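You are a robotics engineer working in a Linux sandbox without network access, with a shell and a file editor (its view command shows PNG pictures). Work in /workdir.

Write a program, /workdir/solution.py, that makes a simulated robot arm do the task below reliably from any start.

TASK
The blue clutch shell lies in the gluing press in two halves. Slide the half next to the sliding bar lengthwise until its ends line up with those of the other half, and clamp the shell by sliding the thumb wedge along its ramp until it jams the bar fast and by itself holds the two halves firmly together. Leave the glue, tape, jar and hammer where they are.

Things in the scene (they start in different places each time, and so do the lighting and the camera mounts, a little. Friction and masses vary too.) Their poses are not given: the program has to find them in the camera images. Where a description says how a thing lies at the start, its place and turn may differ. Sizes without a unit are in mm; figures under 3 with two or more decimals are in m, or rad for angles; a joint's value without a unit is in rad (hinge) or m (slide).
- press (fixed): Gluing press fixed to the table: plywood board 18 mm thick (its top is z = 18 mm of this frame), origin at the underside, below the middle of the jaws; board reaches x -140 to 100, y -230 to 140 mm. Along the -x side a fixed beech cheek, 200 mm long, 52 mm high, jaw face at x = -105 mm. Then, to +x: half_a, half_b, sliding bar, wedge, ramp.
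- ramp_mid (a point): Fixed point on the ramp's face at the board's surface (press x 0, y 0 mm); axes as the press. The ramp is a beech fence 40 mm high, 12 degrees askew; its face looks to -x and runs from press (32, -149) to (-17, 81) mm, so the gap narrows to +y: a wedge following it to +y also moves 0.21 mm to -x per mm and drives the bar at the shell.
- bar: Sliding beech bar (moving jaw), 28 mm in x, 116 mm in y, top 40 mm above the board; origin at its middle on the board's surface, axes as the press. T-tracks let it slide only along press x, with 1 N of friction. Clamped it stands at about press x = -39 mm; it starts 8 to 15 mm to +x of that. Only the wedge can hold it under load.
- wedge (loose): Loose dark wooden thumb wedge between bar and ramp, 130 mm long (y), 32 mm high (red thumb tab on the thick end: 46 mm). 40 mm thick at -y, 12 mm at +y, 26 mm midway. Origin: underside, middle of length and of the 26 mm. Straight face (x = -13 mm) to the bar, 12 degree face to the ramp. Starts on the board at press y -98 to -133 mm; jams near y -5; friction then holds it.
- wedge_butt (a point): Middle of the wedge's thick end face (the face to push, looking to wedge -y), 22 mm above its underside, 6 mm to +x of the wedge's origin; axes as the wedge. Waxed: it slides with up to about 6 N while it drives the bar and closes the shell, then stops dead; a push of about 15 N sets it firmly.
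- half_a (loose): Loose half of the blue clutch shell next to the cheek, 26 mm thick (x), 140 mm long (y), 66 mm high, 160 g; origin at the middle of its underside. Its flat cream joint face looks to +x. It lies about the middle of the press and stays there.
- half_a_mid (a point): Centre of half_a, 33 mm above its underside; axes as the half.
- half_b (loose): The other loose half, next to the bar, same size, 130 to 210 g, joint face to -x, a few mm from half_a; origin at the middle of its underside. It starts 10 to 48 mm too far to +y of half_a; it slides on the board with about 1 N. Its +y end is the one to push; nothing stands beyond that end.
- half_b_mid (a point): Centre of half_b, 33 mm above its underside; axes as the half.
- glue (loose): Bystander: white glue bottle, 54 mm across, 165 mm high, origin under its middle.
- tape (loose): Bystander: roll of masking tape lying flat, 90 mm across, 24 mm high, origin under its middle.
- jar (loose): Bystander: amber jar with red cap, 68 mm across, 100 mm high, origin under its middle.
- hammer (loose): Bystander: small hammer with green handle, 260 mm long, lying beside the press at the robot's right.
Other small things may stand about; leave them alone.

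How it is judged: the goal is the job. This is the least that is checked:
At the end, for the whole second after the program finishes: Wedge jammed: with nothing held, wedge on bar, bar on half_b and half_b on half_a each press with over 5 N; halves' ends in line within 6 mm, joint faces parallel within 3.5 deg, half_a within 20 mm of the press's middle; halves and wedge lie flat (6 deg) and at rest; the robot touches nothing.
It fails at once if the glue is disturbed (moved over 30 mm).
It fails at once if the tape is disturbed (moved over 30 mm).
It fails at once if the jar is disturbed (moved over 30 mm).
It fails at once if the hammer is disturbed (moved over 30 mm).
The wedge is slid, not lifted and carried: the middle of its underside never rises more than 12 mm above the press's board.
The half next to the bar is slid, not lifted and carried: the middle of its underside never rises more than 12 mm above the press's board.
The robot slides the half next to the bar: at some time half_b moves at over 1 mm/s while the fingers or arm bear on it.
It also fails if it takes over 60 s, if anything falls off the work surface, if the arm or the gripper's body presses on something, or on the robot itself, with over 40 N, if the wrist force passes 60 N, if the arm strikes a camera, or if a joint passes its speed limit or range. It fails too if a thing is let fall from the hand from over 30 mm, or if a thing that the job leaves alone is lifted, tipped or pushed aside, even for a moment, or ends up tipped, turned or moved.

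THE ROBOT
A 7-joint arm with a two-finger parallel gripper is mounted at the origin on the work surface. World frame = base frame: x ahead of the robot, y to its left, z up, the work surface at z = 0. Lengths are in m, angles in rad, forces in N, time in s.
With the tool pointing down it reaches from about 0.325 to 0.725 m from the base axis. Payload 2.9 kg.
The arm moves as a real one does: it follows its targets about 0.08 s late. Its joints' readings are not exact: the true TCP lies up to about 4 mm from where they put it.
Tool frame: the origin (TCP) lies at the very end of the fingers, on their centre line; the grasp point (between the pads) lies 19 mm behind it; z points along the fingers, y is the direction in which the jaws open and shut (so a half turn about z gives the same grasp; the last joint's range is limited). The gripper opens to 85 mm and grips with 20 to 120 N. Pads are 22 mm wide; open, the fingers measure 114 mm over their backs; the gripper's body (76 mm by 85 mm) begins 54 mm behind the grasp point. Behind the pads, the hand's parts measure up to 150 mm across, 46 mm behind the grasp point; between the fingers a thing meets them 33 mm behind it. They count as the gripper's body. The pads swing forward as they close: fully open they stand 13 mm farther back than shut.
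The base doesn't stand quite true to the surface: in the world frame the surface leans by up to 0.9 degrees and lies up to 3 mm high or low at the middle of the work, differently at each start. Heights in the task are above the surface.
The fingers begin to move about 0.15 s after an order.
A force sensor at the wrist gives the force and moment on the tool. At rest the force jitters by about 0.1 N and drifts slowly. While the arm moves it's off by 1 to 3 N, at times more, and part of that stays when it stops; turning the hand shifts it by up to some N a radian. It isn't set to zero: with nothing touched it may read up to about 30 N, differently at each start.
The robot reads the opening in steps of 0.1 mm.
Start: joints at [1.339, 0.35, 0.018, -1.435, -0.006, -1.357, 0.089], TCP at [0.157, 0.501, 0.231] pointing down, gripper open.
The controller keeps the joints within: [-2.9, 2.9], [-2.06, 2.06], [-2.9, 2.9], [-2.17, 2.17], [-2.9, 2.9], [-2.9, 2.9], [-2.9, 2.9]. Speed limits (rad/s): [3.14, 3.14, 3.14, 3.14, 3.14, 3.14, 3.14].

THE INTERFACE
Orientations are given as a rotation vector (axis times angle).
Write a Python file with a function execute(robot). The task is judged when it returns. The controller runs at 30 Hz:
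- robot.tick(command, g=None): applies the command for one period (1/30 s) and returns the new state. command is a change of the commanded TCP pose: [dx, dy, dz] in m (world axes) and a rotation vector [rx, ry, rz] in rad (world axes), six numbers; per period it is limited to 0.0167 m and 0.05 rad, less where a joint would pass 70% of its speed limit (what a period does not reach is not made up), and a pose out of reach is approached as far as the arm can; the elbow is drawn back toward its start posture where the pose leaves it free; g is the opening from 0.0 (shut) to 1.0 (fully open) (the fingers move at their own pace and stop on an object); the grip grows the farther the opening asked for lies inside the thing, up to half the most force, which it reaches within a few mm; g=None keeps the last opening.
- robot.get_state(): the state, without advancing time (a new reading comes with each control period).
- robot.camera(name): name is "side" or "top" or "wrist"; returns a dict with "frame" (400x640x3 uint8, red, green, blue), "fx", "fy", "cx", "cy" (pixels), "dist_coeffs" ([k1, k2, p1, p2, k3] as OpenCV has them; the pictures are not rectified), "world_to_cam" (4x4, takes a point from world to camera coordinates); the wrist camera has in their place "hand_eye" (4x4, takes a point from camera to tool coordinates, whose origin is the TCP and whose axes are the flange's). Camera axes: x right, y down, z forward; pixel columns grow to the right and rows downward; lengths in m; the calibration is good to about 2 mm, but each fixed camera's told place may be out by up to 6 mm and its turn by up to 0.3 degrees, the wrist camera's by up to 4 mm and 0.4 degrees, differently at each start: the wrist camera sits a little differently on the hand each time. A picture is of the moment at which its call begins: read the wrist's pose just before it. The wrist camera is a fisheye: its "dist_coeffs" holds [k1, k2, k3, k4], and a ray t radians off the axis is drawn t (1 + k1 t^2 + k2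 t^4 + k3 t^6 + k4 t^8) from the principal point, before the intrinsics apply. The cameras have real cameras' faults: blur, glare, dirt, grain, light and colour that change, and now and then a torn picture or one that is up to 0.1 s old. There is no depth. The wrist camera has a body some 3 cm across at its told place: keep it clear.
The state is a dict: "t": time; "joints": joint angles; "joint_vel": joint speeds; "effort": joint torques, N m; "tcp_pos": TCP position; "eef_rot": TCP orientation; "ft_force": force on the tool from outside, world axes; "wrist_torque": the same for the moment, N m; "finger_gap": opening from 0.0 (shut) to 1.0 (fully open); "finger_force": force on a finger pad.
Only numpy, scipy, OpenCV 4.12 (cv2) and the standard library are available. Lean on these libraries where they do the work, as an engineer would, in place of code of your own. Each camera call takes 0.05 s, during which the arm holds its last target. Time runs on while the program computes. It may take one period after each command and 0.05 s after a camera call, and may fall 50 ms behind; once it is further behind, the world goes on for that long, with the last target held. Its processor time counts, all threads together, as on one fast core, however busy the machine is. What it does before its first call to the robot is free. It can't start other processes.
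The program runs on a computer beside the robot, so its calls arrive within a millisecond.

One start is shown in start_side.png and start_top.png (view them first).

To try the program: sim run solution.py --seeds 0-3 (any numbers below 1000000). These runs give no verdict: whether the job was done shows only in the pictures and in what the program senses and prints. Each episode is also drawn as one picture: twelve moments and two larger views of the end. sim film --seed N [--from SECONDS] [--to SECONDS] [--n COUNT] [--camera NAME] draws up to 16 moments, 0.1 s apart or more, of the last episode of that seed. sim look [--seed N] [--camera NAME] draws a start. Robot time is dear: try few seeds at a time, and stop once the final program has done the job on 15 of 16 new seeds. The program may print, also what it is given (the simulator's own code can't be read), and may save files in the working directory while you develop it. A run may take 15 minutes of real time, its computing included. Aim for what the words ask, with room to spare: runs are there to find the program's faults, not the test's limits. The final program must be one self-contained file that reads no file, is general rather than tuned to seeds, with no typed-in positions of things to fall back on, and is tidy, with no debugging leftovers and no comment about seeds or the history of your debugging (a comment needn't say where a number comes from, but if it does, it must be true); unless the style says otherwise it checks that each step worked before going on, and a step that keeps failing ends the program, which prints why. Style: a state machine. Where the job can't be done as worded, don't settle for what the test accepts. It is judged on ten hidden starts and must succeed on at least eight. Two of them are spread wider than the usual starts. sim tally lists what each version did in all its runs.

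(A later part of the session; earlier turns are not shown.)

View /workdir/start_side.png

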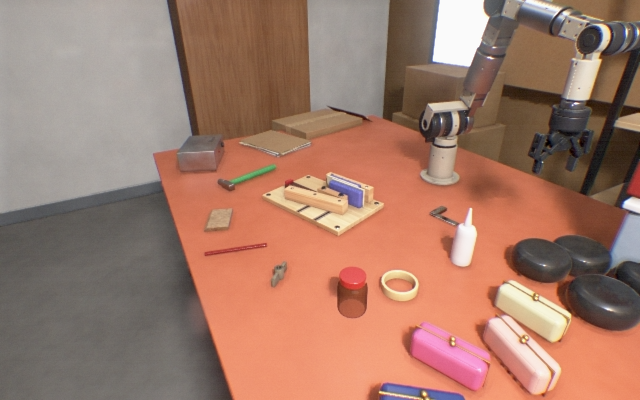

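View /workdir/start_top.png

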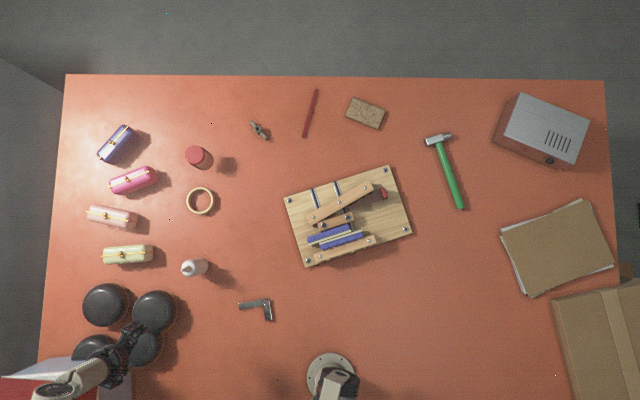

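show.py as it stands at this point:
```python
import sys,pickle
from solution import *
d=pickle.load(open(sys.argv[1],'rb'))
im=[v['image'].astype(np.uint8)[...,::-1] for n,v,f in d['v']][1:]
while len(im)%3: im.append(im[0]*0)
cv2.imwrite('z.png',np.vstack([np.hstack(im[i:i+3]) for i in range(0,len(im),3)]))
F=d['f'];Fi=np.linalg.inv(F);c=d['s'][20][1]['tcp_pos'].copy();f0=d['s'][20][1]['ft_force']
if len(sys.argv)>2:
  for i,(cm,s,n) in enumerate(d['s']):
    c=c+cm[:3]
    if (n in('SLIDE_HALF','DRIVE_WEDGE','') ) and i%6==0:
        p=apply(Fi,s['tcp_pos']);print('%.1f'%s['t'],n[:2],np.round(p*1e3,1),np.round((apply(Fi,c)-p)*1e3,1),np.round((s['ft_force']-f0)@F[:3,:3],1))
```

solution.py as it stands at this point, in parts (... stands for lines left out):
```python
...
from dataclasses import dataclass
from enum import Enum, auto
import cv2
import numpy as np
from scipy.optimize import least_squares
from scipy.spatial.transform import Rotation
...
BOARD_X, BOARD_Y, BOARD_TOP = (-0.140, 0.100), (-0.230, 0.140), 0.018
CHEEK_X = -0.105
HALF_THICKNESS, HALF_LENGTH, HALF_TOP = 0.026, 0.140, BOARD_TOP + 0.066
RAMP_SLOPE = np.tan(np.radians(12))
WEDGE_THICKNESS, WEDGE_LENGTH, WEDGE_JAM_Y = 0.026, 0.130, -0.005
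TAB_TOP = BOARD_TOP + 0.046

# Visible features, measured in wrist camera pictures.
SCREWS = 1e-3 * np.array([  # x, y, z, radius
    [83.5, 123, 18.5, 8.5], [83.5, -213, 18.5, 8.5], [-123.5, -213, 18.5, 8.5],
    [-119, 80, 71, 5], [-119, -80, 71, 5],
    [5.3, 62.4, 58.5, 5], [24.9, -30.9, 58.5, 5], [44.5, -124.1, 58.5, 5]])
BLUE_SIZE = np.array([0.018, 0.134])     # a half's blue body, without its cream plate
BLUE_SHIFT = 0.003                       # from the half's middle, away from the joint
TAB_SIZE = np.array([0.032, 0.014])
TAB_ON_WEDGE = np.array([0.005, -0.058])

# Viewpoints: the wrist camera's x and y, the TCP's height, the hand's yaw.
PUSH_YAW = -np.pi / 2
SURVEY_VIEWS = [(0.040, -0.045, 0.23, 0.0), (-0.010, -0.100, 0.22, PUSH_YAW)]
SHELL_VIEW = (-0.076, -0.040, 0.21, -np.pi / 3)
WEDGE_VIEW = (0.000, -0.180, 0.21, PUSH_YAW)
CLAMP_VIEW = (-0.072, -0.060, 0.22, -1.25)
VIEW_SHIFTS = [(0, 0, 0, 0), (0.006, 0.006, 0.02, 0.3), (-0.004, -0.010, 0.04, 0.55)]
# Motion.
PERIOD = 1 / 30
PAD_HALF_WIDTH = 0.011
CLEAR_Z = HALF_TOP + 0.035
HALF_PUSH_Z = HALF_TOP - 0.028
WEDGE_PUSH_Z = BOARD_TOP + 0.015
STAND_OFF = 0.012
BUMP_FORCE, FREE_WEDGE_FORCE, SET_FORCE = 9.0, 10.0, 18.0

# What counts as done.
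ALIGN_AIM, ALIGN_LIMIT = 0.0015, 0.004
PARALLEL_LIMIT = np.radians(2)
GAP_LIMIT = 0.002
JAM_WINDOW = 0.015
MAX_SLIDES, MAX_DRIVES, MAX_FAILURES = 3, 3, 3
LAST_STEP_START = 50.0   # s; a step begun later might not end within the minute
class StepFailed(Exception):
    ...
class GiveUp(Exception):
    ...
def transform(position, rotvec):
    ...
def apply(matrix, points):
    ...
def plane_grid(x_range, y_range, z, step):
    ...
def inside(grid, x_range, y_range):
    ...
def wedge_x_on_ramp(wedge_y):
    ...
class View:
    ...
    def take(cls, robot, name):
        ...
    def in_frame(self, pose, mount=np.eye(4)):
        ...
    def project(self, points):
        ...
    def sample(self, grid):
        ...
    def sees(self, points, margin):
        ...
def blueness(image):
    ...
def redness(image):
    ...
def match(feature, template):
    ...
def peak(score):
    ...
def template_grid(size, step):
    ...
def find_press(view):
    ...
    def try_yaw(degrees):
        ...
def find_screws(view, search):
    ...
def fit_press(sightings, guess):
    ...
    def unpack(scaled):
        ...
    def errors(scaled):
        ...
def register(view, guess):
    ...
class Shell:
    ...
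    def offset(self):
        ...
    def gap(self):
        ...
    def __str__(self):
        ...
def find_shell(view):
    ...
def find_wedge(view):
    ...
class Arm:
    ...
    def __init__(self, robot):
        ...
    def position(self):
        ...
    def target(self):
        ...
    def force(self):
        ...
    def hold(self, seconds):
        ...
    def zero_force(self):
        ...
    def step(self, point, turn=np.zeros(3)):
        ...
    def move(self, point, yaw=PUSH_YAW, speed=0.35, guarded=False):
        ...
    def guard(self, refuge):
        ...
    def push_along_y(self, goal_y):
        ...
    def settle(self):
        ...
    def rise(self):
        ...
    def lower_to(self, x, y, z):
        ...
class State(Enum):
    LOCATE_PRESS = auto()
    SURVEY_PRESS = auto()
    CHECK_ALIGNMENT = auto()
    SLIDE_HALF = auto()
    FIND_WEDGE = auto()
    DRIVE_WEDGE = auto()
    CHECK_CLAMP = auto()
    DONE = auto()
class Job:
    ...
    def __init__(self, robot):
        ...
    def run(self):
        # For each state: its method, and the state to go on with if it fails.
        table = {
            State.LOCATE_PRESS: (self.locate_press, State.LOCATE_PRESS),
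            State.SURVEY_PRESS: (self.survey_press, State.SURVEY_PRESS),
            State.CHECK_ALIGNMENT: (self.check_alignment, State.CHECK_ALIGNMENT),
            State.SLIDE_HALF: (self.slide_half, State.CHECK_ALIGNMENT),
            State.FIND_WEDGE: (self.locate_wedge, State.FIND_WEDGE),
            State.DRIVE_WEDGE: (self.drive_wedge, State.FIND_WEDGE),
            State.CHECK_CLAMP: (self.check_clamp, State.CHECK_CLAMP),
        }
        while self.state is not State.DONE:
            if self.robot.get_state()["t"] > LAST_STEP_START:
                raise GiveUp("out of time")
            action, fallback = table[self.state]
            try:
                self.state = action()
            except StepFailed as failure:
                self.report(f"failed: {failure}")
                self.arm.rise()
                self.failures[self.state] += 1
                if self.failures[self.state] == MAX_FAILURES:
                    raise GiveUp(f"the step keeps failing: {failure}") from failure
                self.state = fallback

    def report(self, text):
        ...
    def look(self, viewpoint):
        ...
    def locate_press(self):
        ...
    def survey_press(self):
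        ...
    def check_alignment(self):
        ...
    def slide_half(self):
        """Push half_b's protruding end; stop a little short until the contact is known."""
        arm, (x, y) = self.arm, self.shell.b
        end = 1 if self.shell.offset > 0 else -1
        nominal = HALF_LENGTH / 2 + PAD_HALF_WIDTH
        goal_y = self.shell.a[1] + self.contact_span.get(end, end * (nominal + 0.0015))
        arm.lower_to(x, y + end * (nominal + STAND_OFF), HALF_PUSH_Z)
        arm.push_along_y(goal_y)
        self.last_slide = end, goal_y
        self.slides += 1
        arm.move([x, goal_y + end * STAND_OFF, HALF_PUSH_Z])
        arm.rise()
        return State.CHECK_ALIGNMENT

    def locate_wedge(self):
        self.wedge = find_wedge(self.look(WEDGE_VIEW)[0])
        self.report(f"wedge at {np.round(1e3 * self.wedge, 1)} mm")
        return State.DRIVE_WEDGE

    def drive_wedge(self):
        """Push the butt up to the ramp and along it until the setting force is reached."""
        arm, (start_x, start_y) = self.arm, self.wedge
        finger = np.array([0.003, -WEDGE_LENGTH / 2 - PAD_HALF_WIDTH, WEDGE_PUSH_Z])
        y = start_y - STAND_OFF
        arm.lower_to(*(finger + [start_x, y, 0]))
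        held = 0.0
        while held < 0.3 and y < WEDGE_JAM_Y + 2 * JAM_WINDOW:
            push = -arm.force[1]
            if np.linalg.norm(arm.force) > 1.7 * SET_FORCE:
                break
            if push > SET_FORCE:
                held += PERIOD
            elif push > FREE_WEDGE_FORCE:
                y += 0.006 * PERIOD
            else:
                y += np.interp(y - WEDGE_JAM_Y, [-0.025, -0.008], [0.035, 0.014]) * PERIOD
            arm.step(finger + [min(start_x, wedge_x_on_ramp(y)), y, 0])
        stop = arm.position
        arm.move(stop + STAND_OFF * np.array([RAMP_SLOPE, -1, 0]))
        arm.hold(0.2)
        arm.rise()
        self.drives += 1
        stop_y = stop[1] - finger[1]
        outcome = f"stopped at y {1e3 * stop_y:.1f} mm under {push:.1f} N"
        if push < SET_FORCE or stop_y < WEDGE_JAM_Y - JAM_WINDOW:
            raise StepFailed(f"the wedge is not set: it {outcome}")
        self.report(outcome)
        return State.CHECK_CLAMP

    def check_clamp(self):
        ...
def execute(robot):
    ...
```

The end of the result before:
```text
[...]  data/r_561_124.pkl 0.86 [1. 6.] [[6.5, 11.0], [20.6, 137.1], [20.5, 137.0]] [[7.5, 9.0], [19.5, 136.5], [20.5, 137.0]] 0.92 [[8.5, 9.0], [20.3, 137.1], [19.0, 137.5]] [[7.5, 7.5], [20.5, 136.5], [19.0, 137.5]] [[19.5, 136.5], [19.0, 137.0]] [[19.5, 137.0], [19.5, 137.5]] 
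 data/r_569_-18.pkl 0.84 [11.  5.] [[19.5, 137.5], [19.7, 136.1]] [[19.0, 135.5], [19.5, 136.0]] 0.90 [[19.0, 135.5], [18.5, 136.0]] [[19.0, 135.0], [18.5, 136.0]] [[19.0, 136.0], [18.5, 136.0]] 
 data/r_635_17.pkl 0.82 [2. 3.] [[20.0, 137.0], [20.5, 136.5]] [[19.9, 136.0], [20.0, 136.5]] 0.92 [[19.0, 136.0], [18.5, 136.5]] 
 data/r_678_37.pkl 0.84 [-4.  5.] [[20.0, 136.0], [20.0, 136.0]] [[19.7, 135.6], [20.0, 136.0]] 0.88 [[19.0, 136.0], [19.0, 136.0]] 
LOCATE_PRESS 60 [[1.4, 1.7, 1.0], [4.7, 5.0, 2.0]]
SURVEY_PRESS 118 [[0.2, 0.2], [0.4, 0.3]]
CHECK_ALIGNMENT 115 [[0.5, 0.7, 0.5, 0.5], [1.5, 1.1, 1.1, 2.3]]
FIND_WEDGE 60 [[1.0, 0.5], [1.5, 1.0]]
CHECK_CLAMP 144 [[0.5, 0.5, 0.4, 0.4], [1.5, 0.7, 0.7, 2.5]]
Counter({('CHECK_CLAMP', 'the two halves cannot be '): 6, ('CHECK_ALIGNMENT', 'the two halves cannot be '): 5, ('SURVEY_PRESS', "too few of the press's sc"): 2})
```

```bash
cd /workdir; sed -i 's/BLUE_SIZE = np.array(\[0.018, 0.134\])    /BLUE_SIZE = np.array([0.0195, 0.1365])  /' solution.py
sed 's/end \* (nominal + 0.0015))/end * (nominal + (0.0015 if self.slides else -0.005)))/' solution.py | cat - tail.py > over.py; sim run over.py --seeds 8
sed 's/(nominal + 0.0015)/(nominal + 0.005)/' solution.py | cat - tail.py > under.py; sim run under.py --seeds 1; sim film --seed 8 --from 13 --to 38 --n 16 --camera wrist
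```

```text
seed 8: ran (46.66 s, 0.23 s of it while the program computed)
  peaks (forces smoothed over 0.04 s; joint_speed as a share of its limit): {'wrist_N': 20.73, 'joint_speed': 0.4}
  printed:
      7.0 s SURVEY_PRESS: press at [ 0.53   0.167 -0.001], turned 11.1 deg
      8.5 s CHECK_ALIGNMENT: ends 21.7 mm out of line, gap 3.5 mm, skew 0.3 deg, half_a at y -1.7 mm
     16.0 s CHECK_ALIGNMENT: ends -6.0 mm out of line, gap 3.9 mm, skew 0.3 deg, half_a at y -1.7 mm
     23.7 s CHECK_ALIGNMENT: ends -1.8 mm out of line, gap 4.2 mm, skew 0.3 deg, half_a at y -1.7 mm
     30.6 s CHECK_ALIGNMENT: ends -0.8 mm out of line, gap 4.2 mm, skew 0.4 deg, half_a at y -1.7 mm
     32.5 s FIND_WEDGE: wedge at [   5.5 -105.5] mm
     43.5 s DRIVE_WEDGE: stopped at y -4.3 mm under 18.3 N
     45.3 s CHECK_CLAMP: ends -0.3 mm out of line, gap -0.5 mm, skew 0.0 deg, half_a at y -3.5 mm, wedge at [-12.5  -4. ] mm
     45.3 s DONE: the halves are in line and clamped
    data/r_530_167.pkl
seed 8 drawn, picture: /workdir/pics/film_11_8.png
1 run
seed 1: ran (43.82 s, 0.28 s of it while the program computed)
  peaks (forces smoothed over 0.04 s; joint_speed as a share of its limit): {'wrist_N': 20.88, 'joint_speed': 0.39}
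  printed:
      7.3 s SURVEY_PRESS: press at [ 0.578  0.209 -0.001], turned 17.8 deg
      8.7 s CHECK_ALIGNMENT: ends 30.0 mm out of line, gap 4.0 mm, skew 0.0 deg, half_a at y 4.0 mm
     17.0 s CHECK_ALIGNMENT: ends 4.8 mm out of line, gap 4.7 mm, skew 0.7 deg, half_a at y 3.3 mm
     25.0 s CHECK_ALIGNMENT: ends -0.2 mm out of line, gap 5.5 mm, skew 0.0 deg, half_a at y 3.3 mm
     27.5 s FIND_WEDGE: wedge at [   6.  -122.5] mm
     39.3 s DRIVE_WEDGE: stopped at y -4.1 mm under 18.2 N
     41.1 s CHECK_CLAMP: failed: the two halves cannot be made out
     42.5 s CHECK_CLAMP: ends -0.3 mm out of line, gap 0.3 mm, skew 0.0 deg, half_a at y 3.0 mm, wedge at [-10.5  -4. ] mm
     42.5 s DONE: the halves are in line and clamped
    data/r_578_209.pkl
seed 1 drawn, picture: /workdir/pics/film_12_1.png
1 run
picture: /workdir/pics/part_0_8.png
```

```bash
cd /workdir; python3 show.py data/r_578_209.pkl; cp z.png z0.png; python3 show.py data/r_530_167.pkl 1 | grep DR | tail -38
python3 - <<'E'
from solution import *
import pickle
mr=cv2.minAreaRect
def mr2(p):
    r=mr(p);print(np.round(np.sort(r[1])*1e3,1),end='');return r
cv2.minAreaRect=mr2
o=[]
for fn in('578_209','530_167'):
  for n,v,f in pickle.load(open(f'data/r_{fn}.pkl','rb'))['v']:
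    if 'CHECK' in n:
        l=register(View(**dict(v,image=v['image'].astype(np.float32))),f)[0]
        try:print(find_shell(l))
        except StepFailed as e:print(e)
        im=l.sample(plane_grid((-0.120, -0.030), (-0.100, 0.140), HALF_TOP - 0.003, .0005))
        b=cv2.normalize(blueness(im),None,0,255,cv2.NORM_MINMAX);o.append(np.hstack([im[...,::-1],np.dstack([b]*3)]))
cv2.imwrite('z.png',np.hstack([np.vstack(o[:5]),np.vstack(o[5:])]))
E
```

View /workdir/z.png

View /workdir/pics/part_0_8.png

```text
36.0 DR [   8.6 -193.9   35.1] [ 23.7 -35.6  -0.6] [ 0.2  1.1 -0.2]
36.2 DR [   8.8 -193.9   34.3] [ 23.6 -35.6   0.1] [ 0.3  1.2 -0.3]
36.4 DR [   8.7 -193.9   34.1] [ 23.7 -35.6   0.3] [ 0.5  0.9 -0.4]
36.6 DR [   7.7 -192.9   33.2] [ 24.6 -30.7   1.2] [-0.   0.2 -0.4]
36.8 DR [   7.5 -184.3   31.4] [ 24.9 -32.3   3. ] [ 0.2  1.  -0.9]
37.0 DR [   8.  -176.8   32.3] [ 24.4 -32.8   2.1] [ 0.1  0.6 -0.5]
37.2 DR [   8.5 -169.5   33.7] [ 23.9 -33.2   0.7] [-0.4  0.1 -0.6]
37.4 DR [   8.4 -162.4   34.1] [ 23.2 -33.2   0.3] [ 0.5  0.5 -0.8]
37.6 DR [   7.1 -155.3   34.2] [ 23.1 -33.3   0.2] [ 0.   0.4 -1.3]
37.8 DR [   5.6 -148.2   34.3] [ 23.1 -33.4   0.1] [ 0.2  0.5 -0.7]
38.0 DR [   4.2 -141.1   34.3] [ 23.  -33.6   0.1] [ 0.1  0.7 -0.1]
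38.2 DR [   2.7 -133.9   34.2] [ 23.  -33.7   0.2] [ 0.2  0.2 -0.6]
38.4 DR [   1.2 -127.2   34.2] [ 23.1 -33.4   0.2] [ 0.7  0.6 -0.5]
38.6 DR [  -0.3 -121.    34.3] [ 23.  -32.7   0.1] [ 0.7  0.  -0.2]
38.8 DR [  -1.8 -113.9   34.3] [ 23.1 -32.8   0.1] [ 0.6 -0.5 -0.1]
39.0 DR [  -3.3 -106.9   34.3] [ 23.1 -32.8   0.1] [ 0.6 -0.9 -0. ]
39.2 DR [  -4.8 -100.4   34.3] [ 23.3 -33.4   0.1] [ 0.  -0.9 -0.2]
39.4 DR [ -5.8 -95.4  34.3] [ 23.4 -33.9   0. ] [ 0.6 -1.   0.2]
39.6 DR [ -6.7 -91.5  34.3] [ 23.5 -34.4   0.1] [-0.1 -1.5  0.4]
39.8 DR [ -7.3 -88.6  34.3] [ 23.6 -34.4   0.1] [-0.1 -1.   0.6]
40.0 DR [ -7.9 -85.9  34.3] [ 23.6 -34.3   0.1] [ 0.2 -1.5  0.2]
40.2 DR [ -8.6 -82.9  34.2] [ 23.6 -34.5   0.2] [-0.  -1.9  0.8]
40.4 DR [ -9.1 -80.4  34.3] [ 23.5 -34.2   0.1] [ 0.  -2.4  0.1]
40.6 DR [ -9.1 -80.5  34.3] [ 22.9 -31.3   0. ] [ 0.7 -2.9 -1.6]
40.8 DR [ -9.4 -80.4  34.7] [ 22.6 -28.6  -0.3] [ 3.7 -7.9 -3.6]
41.0 DR [ -9.4 -80.4  34.8] [ 22.4 -27.1  -0.4] [  4.5 -11.7  -3.8]
41.2 DR [ -9.5 -80.4  34.9] [ 22.2 -26.   -0.5] [  5.1 -12.8  -4.5]
41.4 DR [ -9.5 -80.4  34.9] [ 22.  -24.8  -0.5] [  5.8 -14.4  -5.5]
41.6 DR [ -9.6 -80.3  35. ] [ 21.8 -23.6  -0.6] [  6.9 -16.2  -5.9]
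41.8 DR [ -9.6 -80.3  35. ] [ 21.6 -22.8  -0.6] [  7.5 -17.4  -6.7]
42.0 DR [ -9.6 -80.3  35. ] [ 21.6 -22.8  -0.6] [  7.3 -17.3  -7. ]
42.2 DR [ -9.7 -80.4  35. ] [ 23.3 -30.9   0. ] [  5.2 -11.4  -3.6]
42.4 DR [-10.6 -81.7  36.1] [ 27.1 -45.2   0.2] [-1.5  0.6  0.8]
42.6 DR [ -7.2 -88.7  37.8] [ 24.1 -39.6  -1.4] [ 0.4  0.7 -0.5]
42.8 DR [ -7.4 -89.8  37.8] [ 24.2 -38.5   4.8] [ 0.4  1.  -0. ]
43.0 DR [ -8.2 -92.   55.2] [ 25.  -36.2  14.6] [ 0.4  1.1 -1.2]
43.2 DR [ -7.5 -93.2  89.2] [ 24.3 -35.1  13.4] [ 0.   1.5 -0.5]
43.4 DR [ -7.  -93.3 114.6] [ 23.8 -35.    5.4] [ 0.4  0.  -0.5]
[ 20.5 138. ][ 18.5 137. ][15.5 17.5]ends 30.0 mm out of line, gap 4.0 mm, skew 0.0 deg, half_a at y 4.0 mm
[ 5.5 10.5][ 20.9 136.1][ 19.  136.5][17.  19.5]ends 4.8 mm out of line, gap 4.7 mm, skew 0.7 deg, half_a at y 3.3 mm
[ 5.5 11. ][ 21. 136.][ 19.  136.5][18.  19.5]ends -0.2 mm out of line, gap 5.5 mm, skew 0.0 deg, half_a at y 3.3 mm
[7.  7.5][ 19.4 136.1][ 18. 128.][ 18.6 136. ][ 17.5 127.5][11. 11.][12.5 13. ][ 20.1 137. ][ 18.5 129. ][28.5 64.5][ 18. 135.][ 17.  126.5][13.5 13.5][14.5 14.5][ 20.6 137.5][ 19.5 130. ][36.5 66. ]the two halves cannot be made out
[9.5 9.5][10.5 12. ][ 20.  136.5][ 18.5 137. ][ 9. 12.]ends -0.3 mm out of line, gap 0.3 mm, skew 0.0 deg, half_a at y 3.0 mm
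[ 19. 134.][ 19.6 136.6]ends 21.7 mm out of line, gap 3.5 mm, skew 0.3 deg, half_a at y -1.7 mm
[ 19.  135.5][ 19.7 136.6]ends -6.0 mm out of line, gap 3.9 mm, skew 0.3 deg, half_a at y -1.7 mm
[ 18.5 135. ][ 19.7 136.6]ends -1.8 mm out of line, gap 4.2 mm, skew 0.3 deg, half_a at y -1.7 mm
[ 18.5 135. ][ 19.7 136.6]ends -0.8 mm out of line, gap 4.2 mm, skew 0.4 deg, half_a at y -1.7 mm
[ 18.5 133.5][ 18.5 133. ]ends -0.3 mm out of line, gap -0.5 mm, skew 0.0 deg, half_a at y -3.5 mm
[ WARN:0@1.183] global loadsave.cpp:1063 imwrite_ Unsupported depth image for selected encoder is fallbacked to CV_8U.
```

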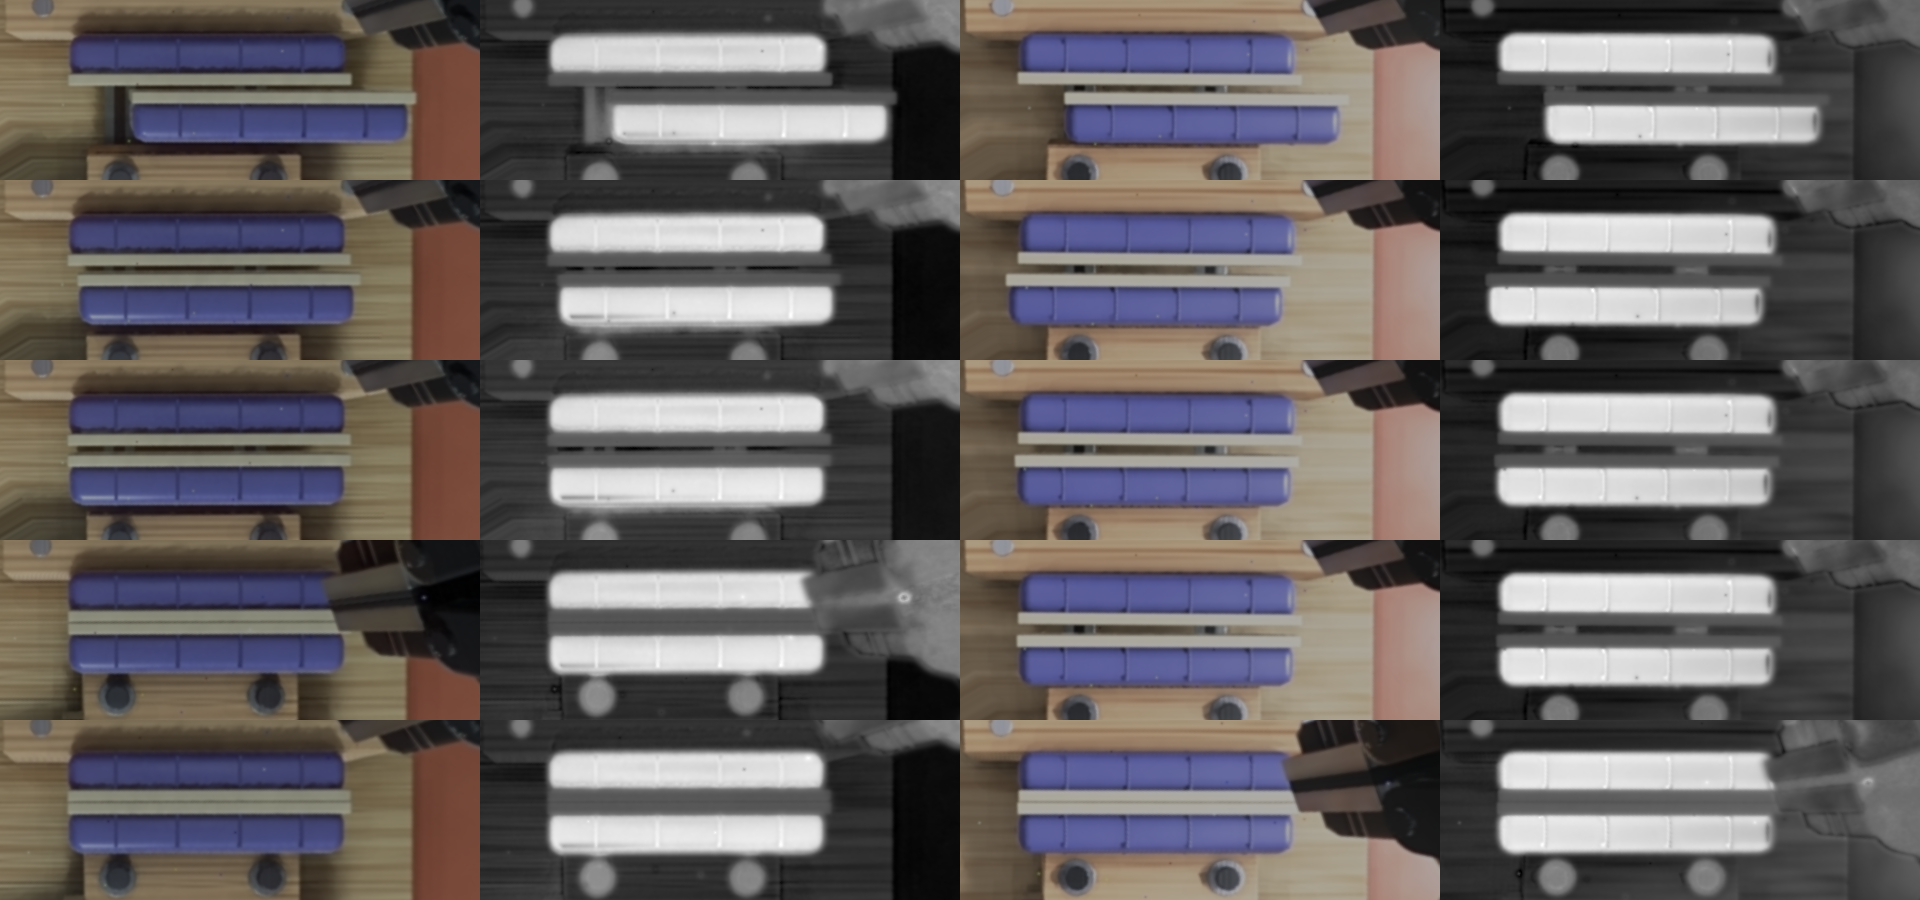

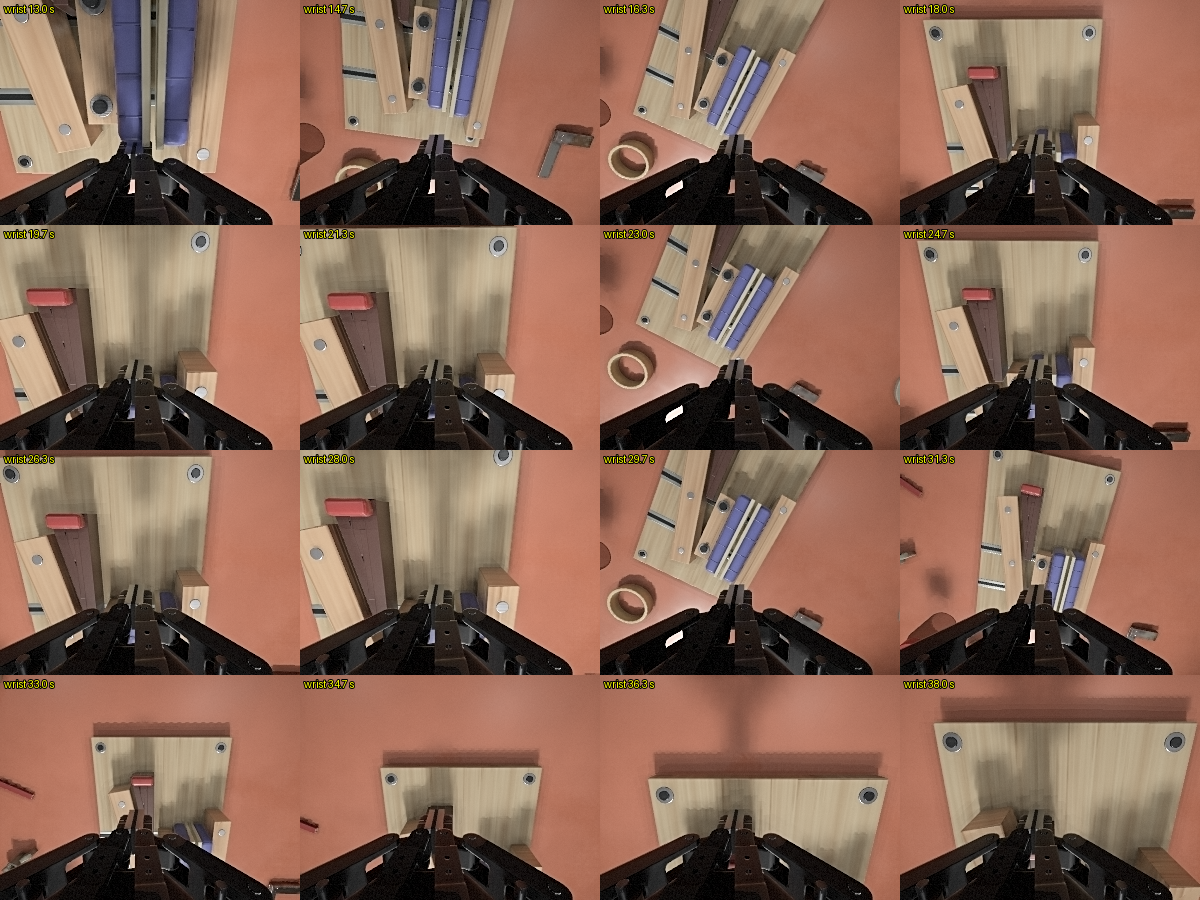

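```bash
cd /workdir; sed -i 's/^CLAMP_VIEW = .*/CLAMP_VIEW = (-0.066, -0.054, 0.24, -1.0)/; s/^VIEW_SHIFTS = .*/VIEW_SHIFTS = [(0, 0, 0, 0), (0.006, -0.006, 0.025, 0.2), (0.004, -0.012, 0.05, 0.35)]/' solution.py
python3 - <<'E'
s=open('solution.py').read()
s=s.replace("self.locate_wedge","self.sight_wedge").replace("def locate_wedge","def sight_wedge").replace("FIND_WEDGE","SIGHT_WEDGE")
s=s.replace("BUMP_FORCE, FREE_WEDGE_FORCE, SET_FORCE = 9.0, 10.0, 18.0","""BUMP_FORCE = 9.0          # more than sliding a half ever takes
FREE_WEDGE_FORCE = 10.0   # more than the wedge takes before it jams
SET_FORCE = 18.0          # sets the wedge firmly""")
s=s.replace("push = -arm.force[1]","push = -arm.force[1]").replace("        finger = np.array(","        # The TCP as seen from the wedge's origin; y is where that origin is sent.\n        finger = np.array(")
open('solution.py','w').write(s)
E
sed -n '15,62p;255,480p' solution.py; sim run solution.py --seeds 100-103
```

```text
from scipy.optimize import least_squares
from scipy.spatial.transform import Rotation

# The press and its parts.
BOARD_X, BOARD_Y, BOARD_TOP = (-0.140, 0.100), (-0.230, 0.140), 0.018
CHEEK_X = -0.105
HALF_THICKNESS, HALF_LENGTH, HALF_TOP = 0.026, 0.140, BOARD_TOP + 0.066
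RAMP_SLOPE = np.tan(np.radians(12))
WEDGE_THICKNESS, WEDGE_LENGTH, WEDGE_JAM_Y = 0.026, 0.130, -0.005
TAB_TOP = BOARD_TOP + 0.046

# Visible features, measured in wrist camera pictures.
SCREWS = 1e-3 * np.array([  # x, y, z, radius
    [83.5, 123, 18.5, 8.5], [83.5, -213, 18.5, 8.5], [-123.5, -213, 18.5, 8.5],
    [-119, 80, 71, 5], [-119, -80, 71, 5],
    [5.3, 62.4, 58.5, 5], [24.9, -30.9, 58.5, 5], [44.5, -124.1, 58.5, 5]])
BLUE_SIZE = np.array([0.0195, 0.1365])   # a half's blue body, without its cream plate
BLUE_SHIFT = 0.003                       # from the half's middle, away from the joint
TAB_SIZE = np.array([0.032, 0.014])
TAB_ON_WEDGE = np.array([0.005, -0.058])

# Viewpoints: the wrist camera's x and y, the TCP's height, the hand's yaw.
PUSH_YAW = -np.pi / 2
SURVEY_VIEWS = [(0.040, -0.045, 0.23, 0.0), (-0.010, -0.100, 0.22, PUSH_YAW)]
SHELL_VIEW = (-0.076, -0.040, 0.21, -np.pi / 3)
WEDGE_VIEW = (0.000, -0.180, 0.21, PUSH_YAW)
CLAMP_VIEW = (-0.066, -0.054, 0.24, -1.0)
VIEW_SHIFTS = [(0, 0, 0, 0), (0.006, -0.006, 0.025, 0.2), (0.004, -0.012, 0.05, 0.35)]

# Motion.
PERIOD = 1 / 30
PAD_HALF_WIDTH = 0.011
CLEAR_Z = HALF_TOP + 0.035
HALF_PUSH_Z = HALF_TOP - 0.028
WEDGE_PUSH_Z = BOARD_TOP + 0.015
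STAND_OFF = 0.012
BUMP_FORCE = 9.0          # more than sliding a half ever takes
FREE_WEDGE_FORCE = 10.0   # more than the wedge takes before it jams
SET_FORCE = 18.0          # sets the wedge firmly

# What counts as done.
ALIGN_AIM, ALIGN_LIMIT = 0.0015, 0.004
PARALLEL_LIMIT = np.radians(2)
GAP_LIMIT = 0.002
JAM_WINDOW = 0.015
MAX_SLIDES, MAX_DRIVES, MAX_FAILURES = 3, 3, 3
LAST_STEP_START = 50.0   # s; a step begun later might not end within the minute

    return local, (view, points[good], pixels[good])


@dataclass
class Shell:
    """The middles (x, y) of the two halves and the angle between them."""
    a: np.ndarray
    b: np.ndarray
    skew: float

    @property
    def offset(self):
        return self.b[1] - self.a[1]

    @property
    def gap(self):
        return self.b[0] - self.a[0] - HALF_THICKNESS

    def __str__(self):
        return (f"ends {1e3 * self.offset:.1f} mm out of line, gap {1e3 * self.gap:.1f} mm, "
                f"skew {np.degrees(self.skew):.1f} deg, half_a at y {1e3 * self.a[1]:.1f} mm")


def find_shell(view):
    """Measure both halves by the outlines of their blue bodies, seen from above the joint."""
    step = 0.0005
    grid = plane_grid((-0.120, -0.030), (-0.100, 0.140), HALF_TOP - 0.003, step)
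    blue = cv2.normalize(blueness(view.sample(grid)), None, 0, 255, cv2.NORM_MINMAX, cv2.CV_8U)
    level = cv2.threshold(blue, 0, 1, cv2.THRESH_OTSU)[0]
    for change in (0, 15, -15, 30, -30):
        mask = (blue > level + change).astype(np.uint8)
        mask = cv2.morphologyEx(mask, cv2.MORPH_CLOSE, np.ones((5, 7), np.uint8))
        mask = cv2.morphologyEx(mask, cv2.MORPH_OPEN, np.ones((15, 15), np.uint8))
        bodies = []
        for contour in cv2.findContours(mask, cv2.RETR_EXTERNAL, cv2.CHAIN_APPROX_SIMPLE)[0]:
            outline = grid[contour[:, 0, 1], contour[:, 0, 0]]
            centre, size, degrees = cv2.minAreaRect(outline[:, :2].astype(np.float32))
            if np.all(np.abs(np.sort(size) - BLUE_SIZE) < 0.004) and view.sees(outline, margin=1):
                bodies.append((*centre, np.radians((degrees + 45) % 90 - 45)))
        if len(bodies) == 2:
            a, b = np.array(sorted(bodies))
            return Shell(a[:2] + [BLUE_SHIFT, 0], b[:2] - [BLUE_SHIFT, 0], b[2] - a[2])
    raise StepFailed("the two halves cannot be made out")


def find_wedge(view):
    """The wedge's origin (x, y), from its red tab in the lane along the ramp."""
    step = 0.0005
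    grid = plane_grid((-0.050, 0.070), (-0.235, -0.025), TAB_TOP - 0.002, step)
    cells = template_grid(TAB_SIZE + 0.010, step)
    score = match(redness(view.sample(grid)), np.all(np.abs(cells) < TAB_SIZE / 2, axis=-1))
    origins = grid[..., :2] - TAB_ON_WEDGE
    off_ramp = wedge_x_on_ramp(origins[..., 1]) - origins[..., 0]
    best, cell = peak(np.where((off_ramp > -0.006) & (off_ramp < 0.020), score, -1))
    if best < 0.55 or not view.sees(grid[cell], margin=8):
        raise StepFailed(f"the wedge's tab cannot be made out (match {best:.2f})")
    return origins[cell]


# ---------------------------------------------------------------- motion

class Arm:
    """Moves the shut, downward hand in the frame `self.frame`."""

    def __init__(self, robot):
        self.robot = robot
        self.frame = np.eye(4)
        self.force_zero = np.zeros(3)
        self.settle()

    @property
    def position(self):
        return apply(np.linalg.inv(self.frame), self.robot.get_state()["tcp_pos"])

    @property
    def target(self):
        return apply(np.linalg.inv(self.frame), self.world_target)

    @property
    def force(self):
        return (self.robot.get_state()["ft_force"] - self.force_zero) @ self.frame[:3, :3]

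    def hold(self, seconds):
        return [self.robot.tick(np.zeros(6), 0.0) for _ in range(round(seconds / PERIOD))]

    def zero_force(self):
        self.force_zero = np.mean([state["ft_force"] for state in self.hold(0.2)], axis=0)

    def step(self, point, turn=np.zeros(3)):
        """Command a nearby point, and a small turn, for one period."""
        world = apply(self.frame, point)
        self.robot.tick(np.r_[world - self.world_target, turn], 0.0)
        self.world_target = world
        self.attitude = Rotation.from_rotvec(turn) * self.attitude

    def move(self, point, yaw=PUSH_YAW, speed=0.35, guarded=False):
        """Go smoothly along a line while turning to `yaw`."""
        start = self.target
        travel = np.asarray(point) - start
        attitude = Rotation.from_matrix(self.frame[:3, :3]) * Rotation.from_euler("xz", [np.pi, yaw])
        turn = (attitude * self.attitude.inv()).as_rotvec()
        distance = np.linalg.norm(travel)
        seconds = np.pi / 2 * max(distance / speed, np.linalg.norm(turn) / 1.3,
                                  1.7 * np.sqrt(distance), 0.2)
        shares = (1 - np.cos(np.linspace(0, np.pi, round(seconds / PERIOD) + 1))) / 2
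        for before, share in zip(shares, shares[1:]):
            self.step(start + share * travel, (share - before) * turn)
            if guarded:
                self.guard(start)

    def guard(self, refuge):
        """At a firm contact, go back to `refuge` and fail."""
        if np.linalg.norm(self.force) > BUMP_FORCE:
            self.move(refuge)
            raise StepFailed("the fingers met something that does not give")

    def push_along_y(self, goal_y):
        """Push lightly, slowing down, until the measured TCP reaches `goal_y`."""
        start = self.target
        sense = np.sign(goal_y - start[1])
        while (left := sense * (goal_y - self.position[1])) > 0:
            if sense * (self.target[1] - goal_y) > STAND_OFF:
                self.move(start)
                raise StepFailed("the arm does not follow the push")
            self.step(self.target + [0, sense * np.clip(2.5 * left, 0.005, 0.035) * PERIOD, 0])
            self.guard(start)

    def settle(self):
        """Wait until the free arm is still, and count further commands from its pose."""
        for _ in range(8):
            track = [state["tcp_pos"] for state in self.hold(0.2)]
            if np.linalg.norm(np.ptp(track, axis=0)) < 0.0006:
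                break
        state = self.robot.get_state()
        self.world_target = np.array(state["tcp_pos"])
        self.attitude = Rotation.from_rotvec(state["eef_rot"])

    def rise(self):
        x, y, z = self.target
        if z < CLEAR_Z - 0.005:
            self.move([x, y, CLEAR_Z])

    def lower_to(self, x, y, z):
        self.move([x, y, CLEAR_Z])
        self.settle()
        if np.linalg.norm(self.position - [x, y, CLEAR_Z]) > 0.010:
            raise StepFailed("the arm does not reach the place to push from")
        self.zero_force()
        self.move([x, y, z], speed=0.08, guarded=True)
        self.hold(0.2)
        self.guard([x, y, CLEAR_Z])
        self.zero_force()


# ---------------------------------------------------------------- the job

class State(Enum):
    LOCATE_PRESS = auto()
    SURVEY_PRESS = auto()
    CHECK_ALIGNMENT = auto()
    SLIDE_HALF = auto()
    SIGHT_WEDGE = auto()
    DRIVE_WEDGE = auto()
    CHECK_CLAMP = auto()
    DONE = auto()


class Job:
    """The state machine: each state's method returns the next state or raises."""

    def __init__(self, robot):
        self.robot = robot
        self.arm = Arm(robot)
        self.camera_on_tool = np.array(robot.camera("wrist")["hand_eye"])[:3, 3]
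        self.state = State.LOCATE_PRESS
        self.failures = dict.fromkeys(State, 0)
        self.shell = None
        self.wedge = None
        self.slides = 0
        self.drives = 0
        self.last_slide = None     # the end pushed (+1 or -1) and the TCP's last y
        self.contact_span = {}     # per end: TCP y less half_b's y while they touch

    def run(self):
        # For each state: its method, and the state to go on with if it fails.
        table = {
            State.LOCATE_PRESS: (self.locate_press, State.LOCATE_PRESS),
            State.SURVEY_PRESS: (self.survey_press, State.SURVEY_PRESS),
            State.CHECK_ALIGNMENT: (self.check_alignment, State.CHECK_ALIGNMENT),
            State.SLIDE_HALF: (self.slide_half, State.CHECK_ALIGNMENT),
            State.SIGHT_WEDGE: (self.sight_wedge, State.SIGHT_WEDGE),
            State.DRIVE_WEDGE: (self.drive_wedge, State.SIGHT_WEDGE),
            State.CHECK_CLAMP: (self.check_clamp, State.CHECK_CLAMP),
        }
        while self.state is not State.DONE:
            if self.robot.get_state()["t"] > LAST_STEP_START:
                raise GiveUp("out of time")
            action, fallback = table[self.state]
            try:
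                self.state = action()
            except StepFailed as failure:
                self.report(f"failed: {failure}")
                self.arm.rise()
                self.failures[self.state] += 1
                if self.failures[self.state] == MAX_FAILURES:
                    raise GiveUp(f"the step keeps failing: {failure}") from failure
                self.state = fallback

    def report(self, text):
        print(f"{self.robot.get_state()['t']:5.1f} s {self.state.name}: {text}")

    def look(self, viewpoint):
        """Take a registered wrist picture, from another angle after each failure."""
        x, y, z, yaw = np.add(viewpoint, VIEW_SHIFTS[self.failures[self.state]])
        lever = Rotation.from_euler("xz", [np.pi, yaw]).apply(self.camera_on_tool)
        self.arm.move([x - lever[0], y - lever[1], z], yaw)
        self.arm.settle()
        return register(View.take(self.robot, "wrist"), self.arm.frame)

    def locate_press(self):
        self.arm.frame = find_press(View.take(self.robot, "top"))
        return State.SURVEY_PRESS

    def survey_press(self):
        """Two views a quarter turn apart tell the press's place from the camera's mounting."""
        rough, sightings = self.arm.frame, []
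seed 100: ran (33.86 s, 0.19 s of it while the program computed)
  peaks (forces smoothed over 0.04 s; joint_speed as a share of its limit): {'wrist_N': 18.92, 'joint_speed': 0.39}
  printed:
      7.5 s SURVEY_PRESS: press at [ 0.575  0.063 -0.001], turned -18.8 deg
      8.9 s CHECK_ALIGNMENT: ends 37.5 mm out of line, gap 3.3 mm, skew 0.0 deg, half_a at y 3.0 mm
     17.4 s CHECK_ALIGNMENT: ends 1.0 mm out of line, gap 3.0 mm, skew 0.0 deg, half_a at y 2.7 mm
     19.2 s SIGHT_WEDGE: wedge at [   6.5 -112.5] mm
     30.3 s DRIVE_WEDGE: stopped at y -4.3 mm under 18.6 N
     32.6 s CHECK_CLAMP: ends 1.0 mm out of line, gap -0.2 mm, skew 0.0 deg, half_a at y 2.8 mm, wedge at [-12.  -4.] mm
     32.6 s DONE: the halves are in line and clamped
seed 101: ran (33.9 s, 0.17 s of it while the program computed)
  peaks (forces smoothed over 0.04 s; joint_speed as a share of its limit): {'wrist_N': 21.31, 'joint_speed': 0.4}
  printed:
      7.4 s SURVEY_PRESS: press at [ 0.567  0.019 -0.001], turned 3.7 deg
      9.3 s CHECK_ALIGNMENT: ends 31.8 mm out of line, gap 3.0 mm, skew 0.0 deg, half_a at y 3.0 mm
     17.5 s CHECK_ALIGNMENT: ends -0.2 mm out of line, gap 3.5 mm, skew 0.3 deg, half_a at y 3.3 mm
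     19.2 s SIGHT_WEDGE: wedge at [   5.  -102.5] mm
     29.9 s DRIVE_WEDGE: stopped at y -4.3 mm under 18.2 N
     32.6 s CHECK_CLAMP: ends -0.2 mm out of line, gap -0.8 mm, skew 0.0 deg, half_a at y 3.2 mm, wedge at [-11.5  -4. ] mm
     32.6 s DONE: the halves are in line and clamped
seed 102: ran (35.31 s, 0.17 s of it while the program computed)
  peaks (forces smoothed over 0.04 s; joint_speed as a share of its limit): {'wrist_N': 21.28, 'joint_speed': 0.4}
  printed:
      7.8 s SURVEY_PRESS: press at [ 0.573 -0.028 -0.005], turned -8.3 deg
      9.5 s CHECK_ALIGNMENT: ends 13.3 mm out of line, gap 3.6 mm, skew -0.2 deg, half_a at y 4.7 mm
     17.9 s CHECK_ALIGNMENT: ends 0.3 mm out of line, gap 4.2 mm, skew -0.4 deg, half_a at y 4.7 mm
     20.4 s SIGHT_WEDGE: wedge at [   6.5 -101. ] mm
     31.5 s DRIVE_WEDGE: stopped at y -4.2 mm under 18.7 N
     34.0 s CHECK_CLAMP: ends 0.8 mm out of line, gap -0.2 mm, skew 0.0 deg, half_a at y 4.2 mm, wedge at [-11.5  -4. ] mm
     34.0 s DONE: the halves are in line and clamped
seed 103: ran (36.38 s, 0.18 s of it while the program computed)
  peaks (forces smoothed over 0.04 s; joint_speed as a share of its limit): {'wrist_N': 21.24, 'joint_speed': 0.4}
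  printed:
      7.6 s SURVEY_PRESS: press at [ 0.568 -0.069 -0.002], turned 14.0 deg
      9.1 s CHECK_ALIGNMENT: ends 29.5 mm out of line, gap 4.2 mm, skew -0.2 deg, half_a at y -3.5 mm
     17.1 s CHECK_ALIGNMENT: ends 0.5 mm out of line, gap 5.5 mm, skew 0.0 deg, half_a at y -3.5 mm
     19.8 s SIGHT_WEDGE: wedge at [   6.5 -123. ] mm
     32.4 s DRIVE_WEDGE: stopped at y -4.5 mm under 19.0 N
     35.1 s CHECK_CLAMP: ends 0.5 mm out of line, gap 0.0 mm, skew 0.0 deg, half_a at y -3.7 mm, wedge at [-11.  -4.] mm
     35.1 s DONE: the halves are in line and clamped
seed 100 drawn, picture: /workdir/pics/film_16_100.png
seed 101 drawn, picture: /workdir/pics/film_16_101.png
seed 102 drawn, picture: /workdir/pics/film_16_102.png
seed 103 drawn, picture: /workdir/pics/film_16_103.png
4 run
```

```bash
cd /workdir; cat solution.py > proof.py; cat >> proof.py <<'E'

def execute(robot):
    cv2.setNumThreads(1)
    job=Job(robot);job.run();arm=job.arm;arm.hold(5)
    x,y=find_shell(job.look(CLAMP_VIEW)[0]).b
    arm.lower_to(x+.004,y+.093,HALF_PUSH_Z)
    for i in range(150):
        arm.step(arm.target-[0,.008/30,0])
        if i%10==0 or arm.force[1]>20: print(np.round(arm.position*1e3,1),np.round(arm.force,1))
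        if arm.force[1]>20: break
    arm.move([x+.004,y+.095,HALF_PUSH_Z]);arm.rise();job.check_clamp()
E
sim run proof.py --seeds 100
python3 -c "
import pickle,numpy as np
d=pickle.load(open('data/r_678_37.pkl','rb'));q=np.array([s[1]['joints'] for s in d['s']]);print(q.min(0),q.max(0));i=q[:,3].argmax();print(d['s'][i][2],d['s'][i][1]['tcp_pos'])"
```

```text
seed 100: stopped at 50.86 s: the program stopped with an error, or used up its computing time (50.86 s, 0.19 s of it while the program computed)
  peaks (forces smoothed over 0.04 s; joint_speed as a share of its limit): {'wrist_N': 18.92, 'joint_speed': 0.39}
  printed:
    Traceback (most recent call last):
      File "/workdir/proof.py", line 589, in execute
        arm.move([x+.004,y+.095,HALF_PUSH_Z]);arm.rise();job.check_clamp()
                                                         ~~~~~~~~~~~~~~~^^
      File "/workdir/proof.py", line 562, in check_clamp
        raise GiveUp("the halves slipped out of line while being clamped")
    program.GiveUp: the halves slipped out of line while being clamped
      7.5 s SURVEY_PRESS: press at [ 0.575  0.063 -0.001], turned -18.8 deg
      8.9 s CHECK_ALIGNMENT: ends 37.5 mm out of line, gap 3.3 mm, skew 0.0 deg, half_a at y 3.0 mm
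     17.4 s CHECK_ALIGNMENT: ends 1.0 mm out of line, gap 3.0 mm, skew 0.0 deg, half_a at y 2.7 mm
     19.2 s SIGHT_WEDGE: wedge at [   6.5 -112.5] mm
     30.3 s DRIVE_WEDGE: stopped at y -4.3 mm under 18.6 N
     32.6 s CHECK_CLAMP: ends 1.0 mm out of line, gap -0.2 mm, skew 0.0 deg, half_a at y 2.8 mm, wedge at [-12.  -4.] mm
    [-62.   96.1  55.9] [ 0.  -0.1 -0. ]
    [-62.3  93.4  54.2] [-0.   0.  -0.5]
    [-62.2  90.9  54.8] [ 0.3 -0.1 -0.3]
    [-61.9  88.4  56. ] [ 0.2 -0.   0.3]
    [-61.9  85.7  56.1] [ 0.2 -0.1 -0.1]
    [-62.   85.   56.2] [ 1.3  4.6 -1.7]
    [-61.9  84.4  56.8] [ 1.1  7.3 -0.5]
    [-61.9  82.5  57.3] [0.9 7.9 0.8]
    [-61.9  80.   57.4] [1.1 8.5 1.2]
    [-61.9  77.5  57.4] [1.  8.3 0.5]
    [-61.9  75.   57.4] [1.4 8.2 0.7]
    [-61.9  72.5  57.4] [1.8 8.  0.6]
    [-61.9  70.1  57.4] [1.6 8.  1.1]
    [-61.9  67.7  57.4] [1.8 8.1 0.6]
    [-61.9  65.3  57.4] [2.1 8.  0.8]
     50.9 s DONE: ends -21.0 mm out of line, gap -0.2 mm, skew 0.0 deg, half_a at y 3.0 mm, wedge at [-12.  -4.] mm
seed 100 drawn, picture: /workdir/pics/film_17_100.png
1 run
[-0.19758025  0.25120515 -0.30590975 -1.57396849 -0.09687251 -1.56417583
  0.09062026] [ 1.3430947   0.84903456  0.19032902 -0.81482526  0.13889257 -1.09657054
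  2.23868177]
SURVEY_PRESS [0.67291838 0.00663083 0.21961296]
```

```bash
cd /workdir; sed -i 's/^SET_FORCE = 18.0 .*/SET_FORCE = 24.0          # sets the wedge firmly\nABORT_FORCE = 36.0        # in any direction, while driving the wedge/; s/> 1.7 \* SET_FORCE/> ABORT_FORCE/' solution.py proof.py; sed -i 's/arm.rise();job.check_clamp()/arm.rise()/' proof.py; sim run proof.py --seeds 100-101
```

```text
seed 100: ran (50.61 s, 0.19 s of it while the program computed)
  peaks (forces smoothed over 0.04 s; joint_speed as a share of its limit): {'wrist_N': 24.86, 'joint_speed': 0.39}
  printed:
      7.5 s SURVEY_PRESS: press at [ 0.575  0.063 -0.001], turned -18.8 deg
      8.9 s CHECK_ALIGNMENT: ends 37.5 mm out of line, gap 3.3 mm, skew 0.0 deg, half_a at y 3.0 mm
     17.4 s CHECK_ALIGNMENT: ends 1.0 mm out of line, gap 3.0 mm, skew 0.0 deg, half_a at y 2.7 mm
     19.2 s SIGHT_WEDGE: wedge at [   6.5 -112.5] mm
     31.1 s DRIVE_WEDGE: stopped at y -4.3 mm under 24.2 N
     33.4 s CHECK_CLAMP: ends 0.8 mm out of line, gap -0.2 mm, skew 0.0 deg, half_a at y 3.0 mm, wedge at [-12.  -4.] mm
    [-61.9  96.1  55.9] [ 0. -0.  0.]
    [-62.3  93.4  54.2] [ 0.3  0.5 -0.1]
    [-62.2  90.9  54.8] [-0.5  0.2  0.2]
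    [-61.9  88.4  56. ] [-0.3  0.1 -0.2]
    [-61.9  85.8  56.1] [0.2 0.1 0.1]
    [-62.   85.   56.2] [ 0.9  4.8 -1.6]
    [-62.   84.7  56.6] [ 1.9  9.  -1.8]
    [-61.9  83.8  57.4] [ 1.5 10.3  0.1]
    [-61.9  81.8  57.8] [ 1.  11.   1.1]
    [-61.9  79.3  57.8] [ 1.4 11.3  1.5]
    [-61.9  76.8  57.9] [ 1.3 11.5  1.7]
    [-61.9  74.4  57.9] [ 1.6 11.1  1.5]
    [-61.9  71.9  57.9] [ 1.6 11.3  1.4]
    [-61.9  69.5  57.9] [ 2.  11.   1.6]
    [-61.9  67.1  57.9] [ 1.6 11.1  1.3]
seed 101: ran (48.32 s, 0.17 s of it while the program computed)
  peaks (forces smoothed over 0.04 s; joint_speed as a share of its limit): {'wrist_N': 28.02, 'joint_speed': 0.4}
  printed:
      7.4 s SURVEY_PRESS: press at [ 0.567  0.019 -0.001], turned 3.7 deg
      9.3 s CHECK_ALIGNMENT: ends 31.8 mm out of line, gap 3.0 mm, skew 0.0 deg, half_a at y 3.0 mm
     17.5 s CHECK_ALIGNMENT: ends -0.2 mm out of line, gap 3.5 mm, skew 0.3 deg, half_a at y 3.3 mm
     19.2 s SIGHT_WEDGE: wedge at [   5.  -102.5] mm
     30.6 s DRIVE_WEDGE: stopped at y -4.2 mm under 24.4 N
     33.3 s CHECK_CLAMP: ends -0.2 mm out of line, gap -0.7 mm, skew 0.0 deg, half_a at y 3.2 mm, wedge at [-11.5  -4. ] mm
    [-62.   95.7  57. ] [ 0.1 -0.1 -0. ]
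    [-62.5  93.5  56.5] [ 0.2 -0.5 -0.1]
    [-62.5  90.9  56.1] [-0.   0.1 -0.7]
    [-62.6  88.3  55.7] [ 0.1  0.2 -0.3]
    [-62.5  85.7  56.2] [ 0.1 -0.  -0.3]
    [-62.4  85.2  56.7] [-0.2  0.6 -0.8]
    [-62.4  85.1  56.8] [-1.3  8.4 -1. ]
    [-62.4  85.   56.9] [-1.5 13.2 -1.1]
    [-62.4  85.   56.9] [-1.5 16.7 -0.5]
    [-62.4  84.9  57. ] [-2.4 19.4  1.3]
    [-62.4  84.6  57.1] [-3.4 20.   2.1]
seed 100 drawn, picture: /workdir/pics/film_19_100.png
seed 101 drawn, picture: /workdir/pics/film_19_101.png
2 run
```

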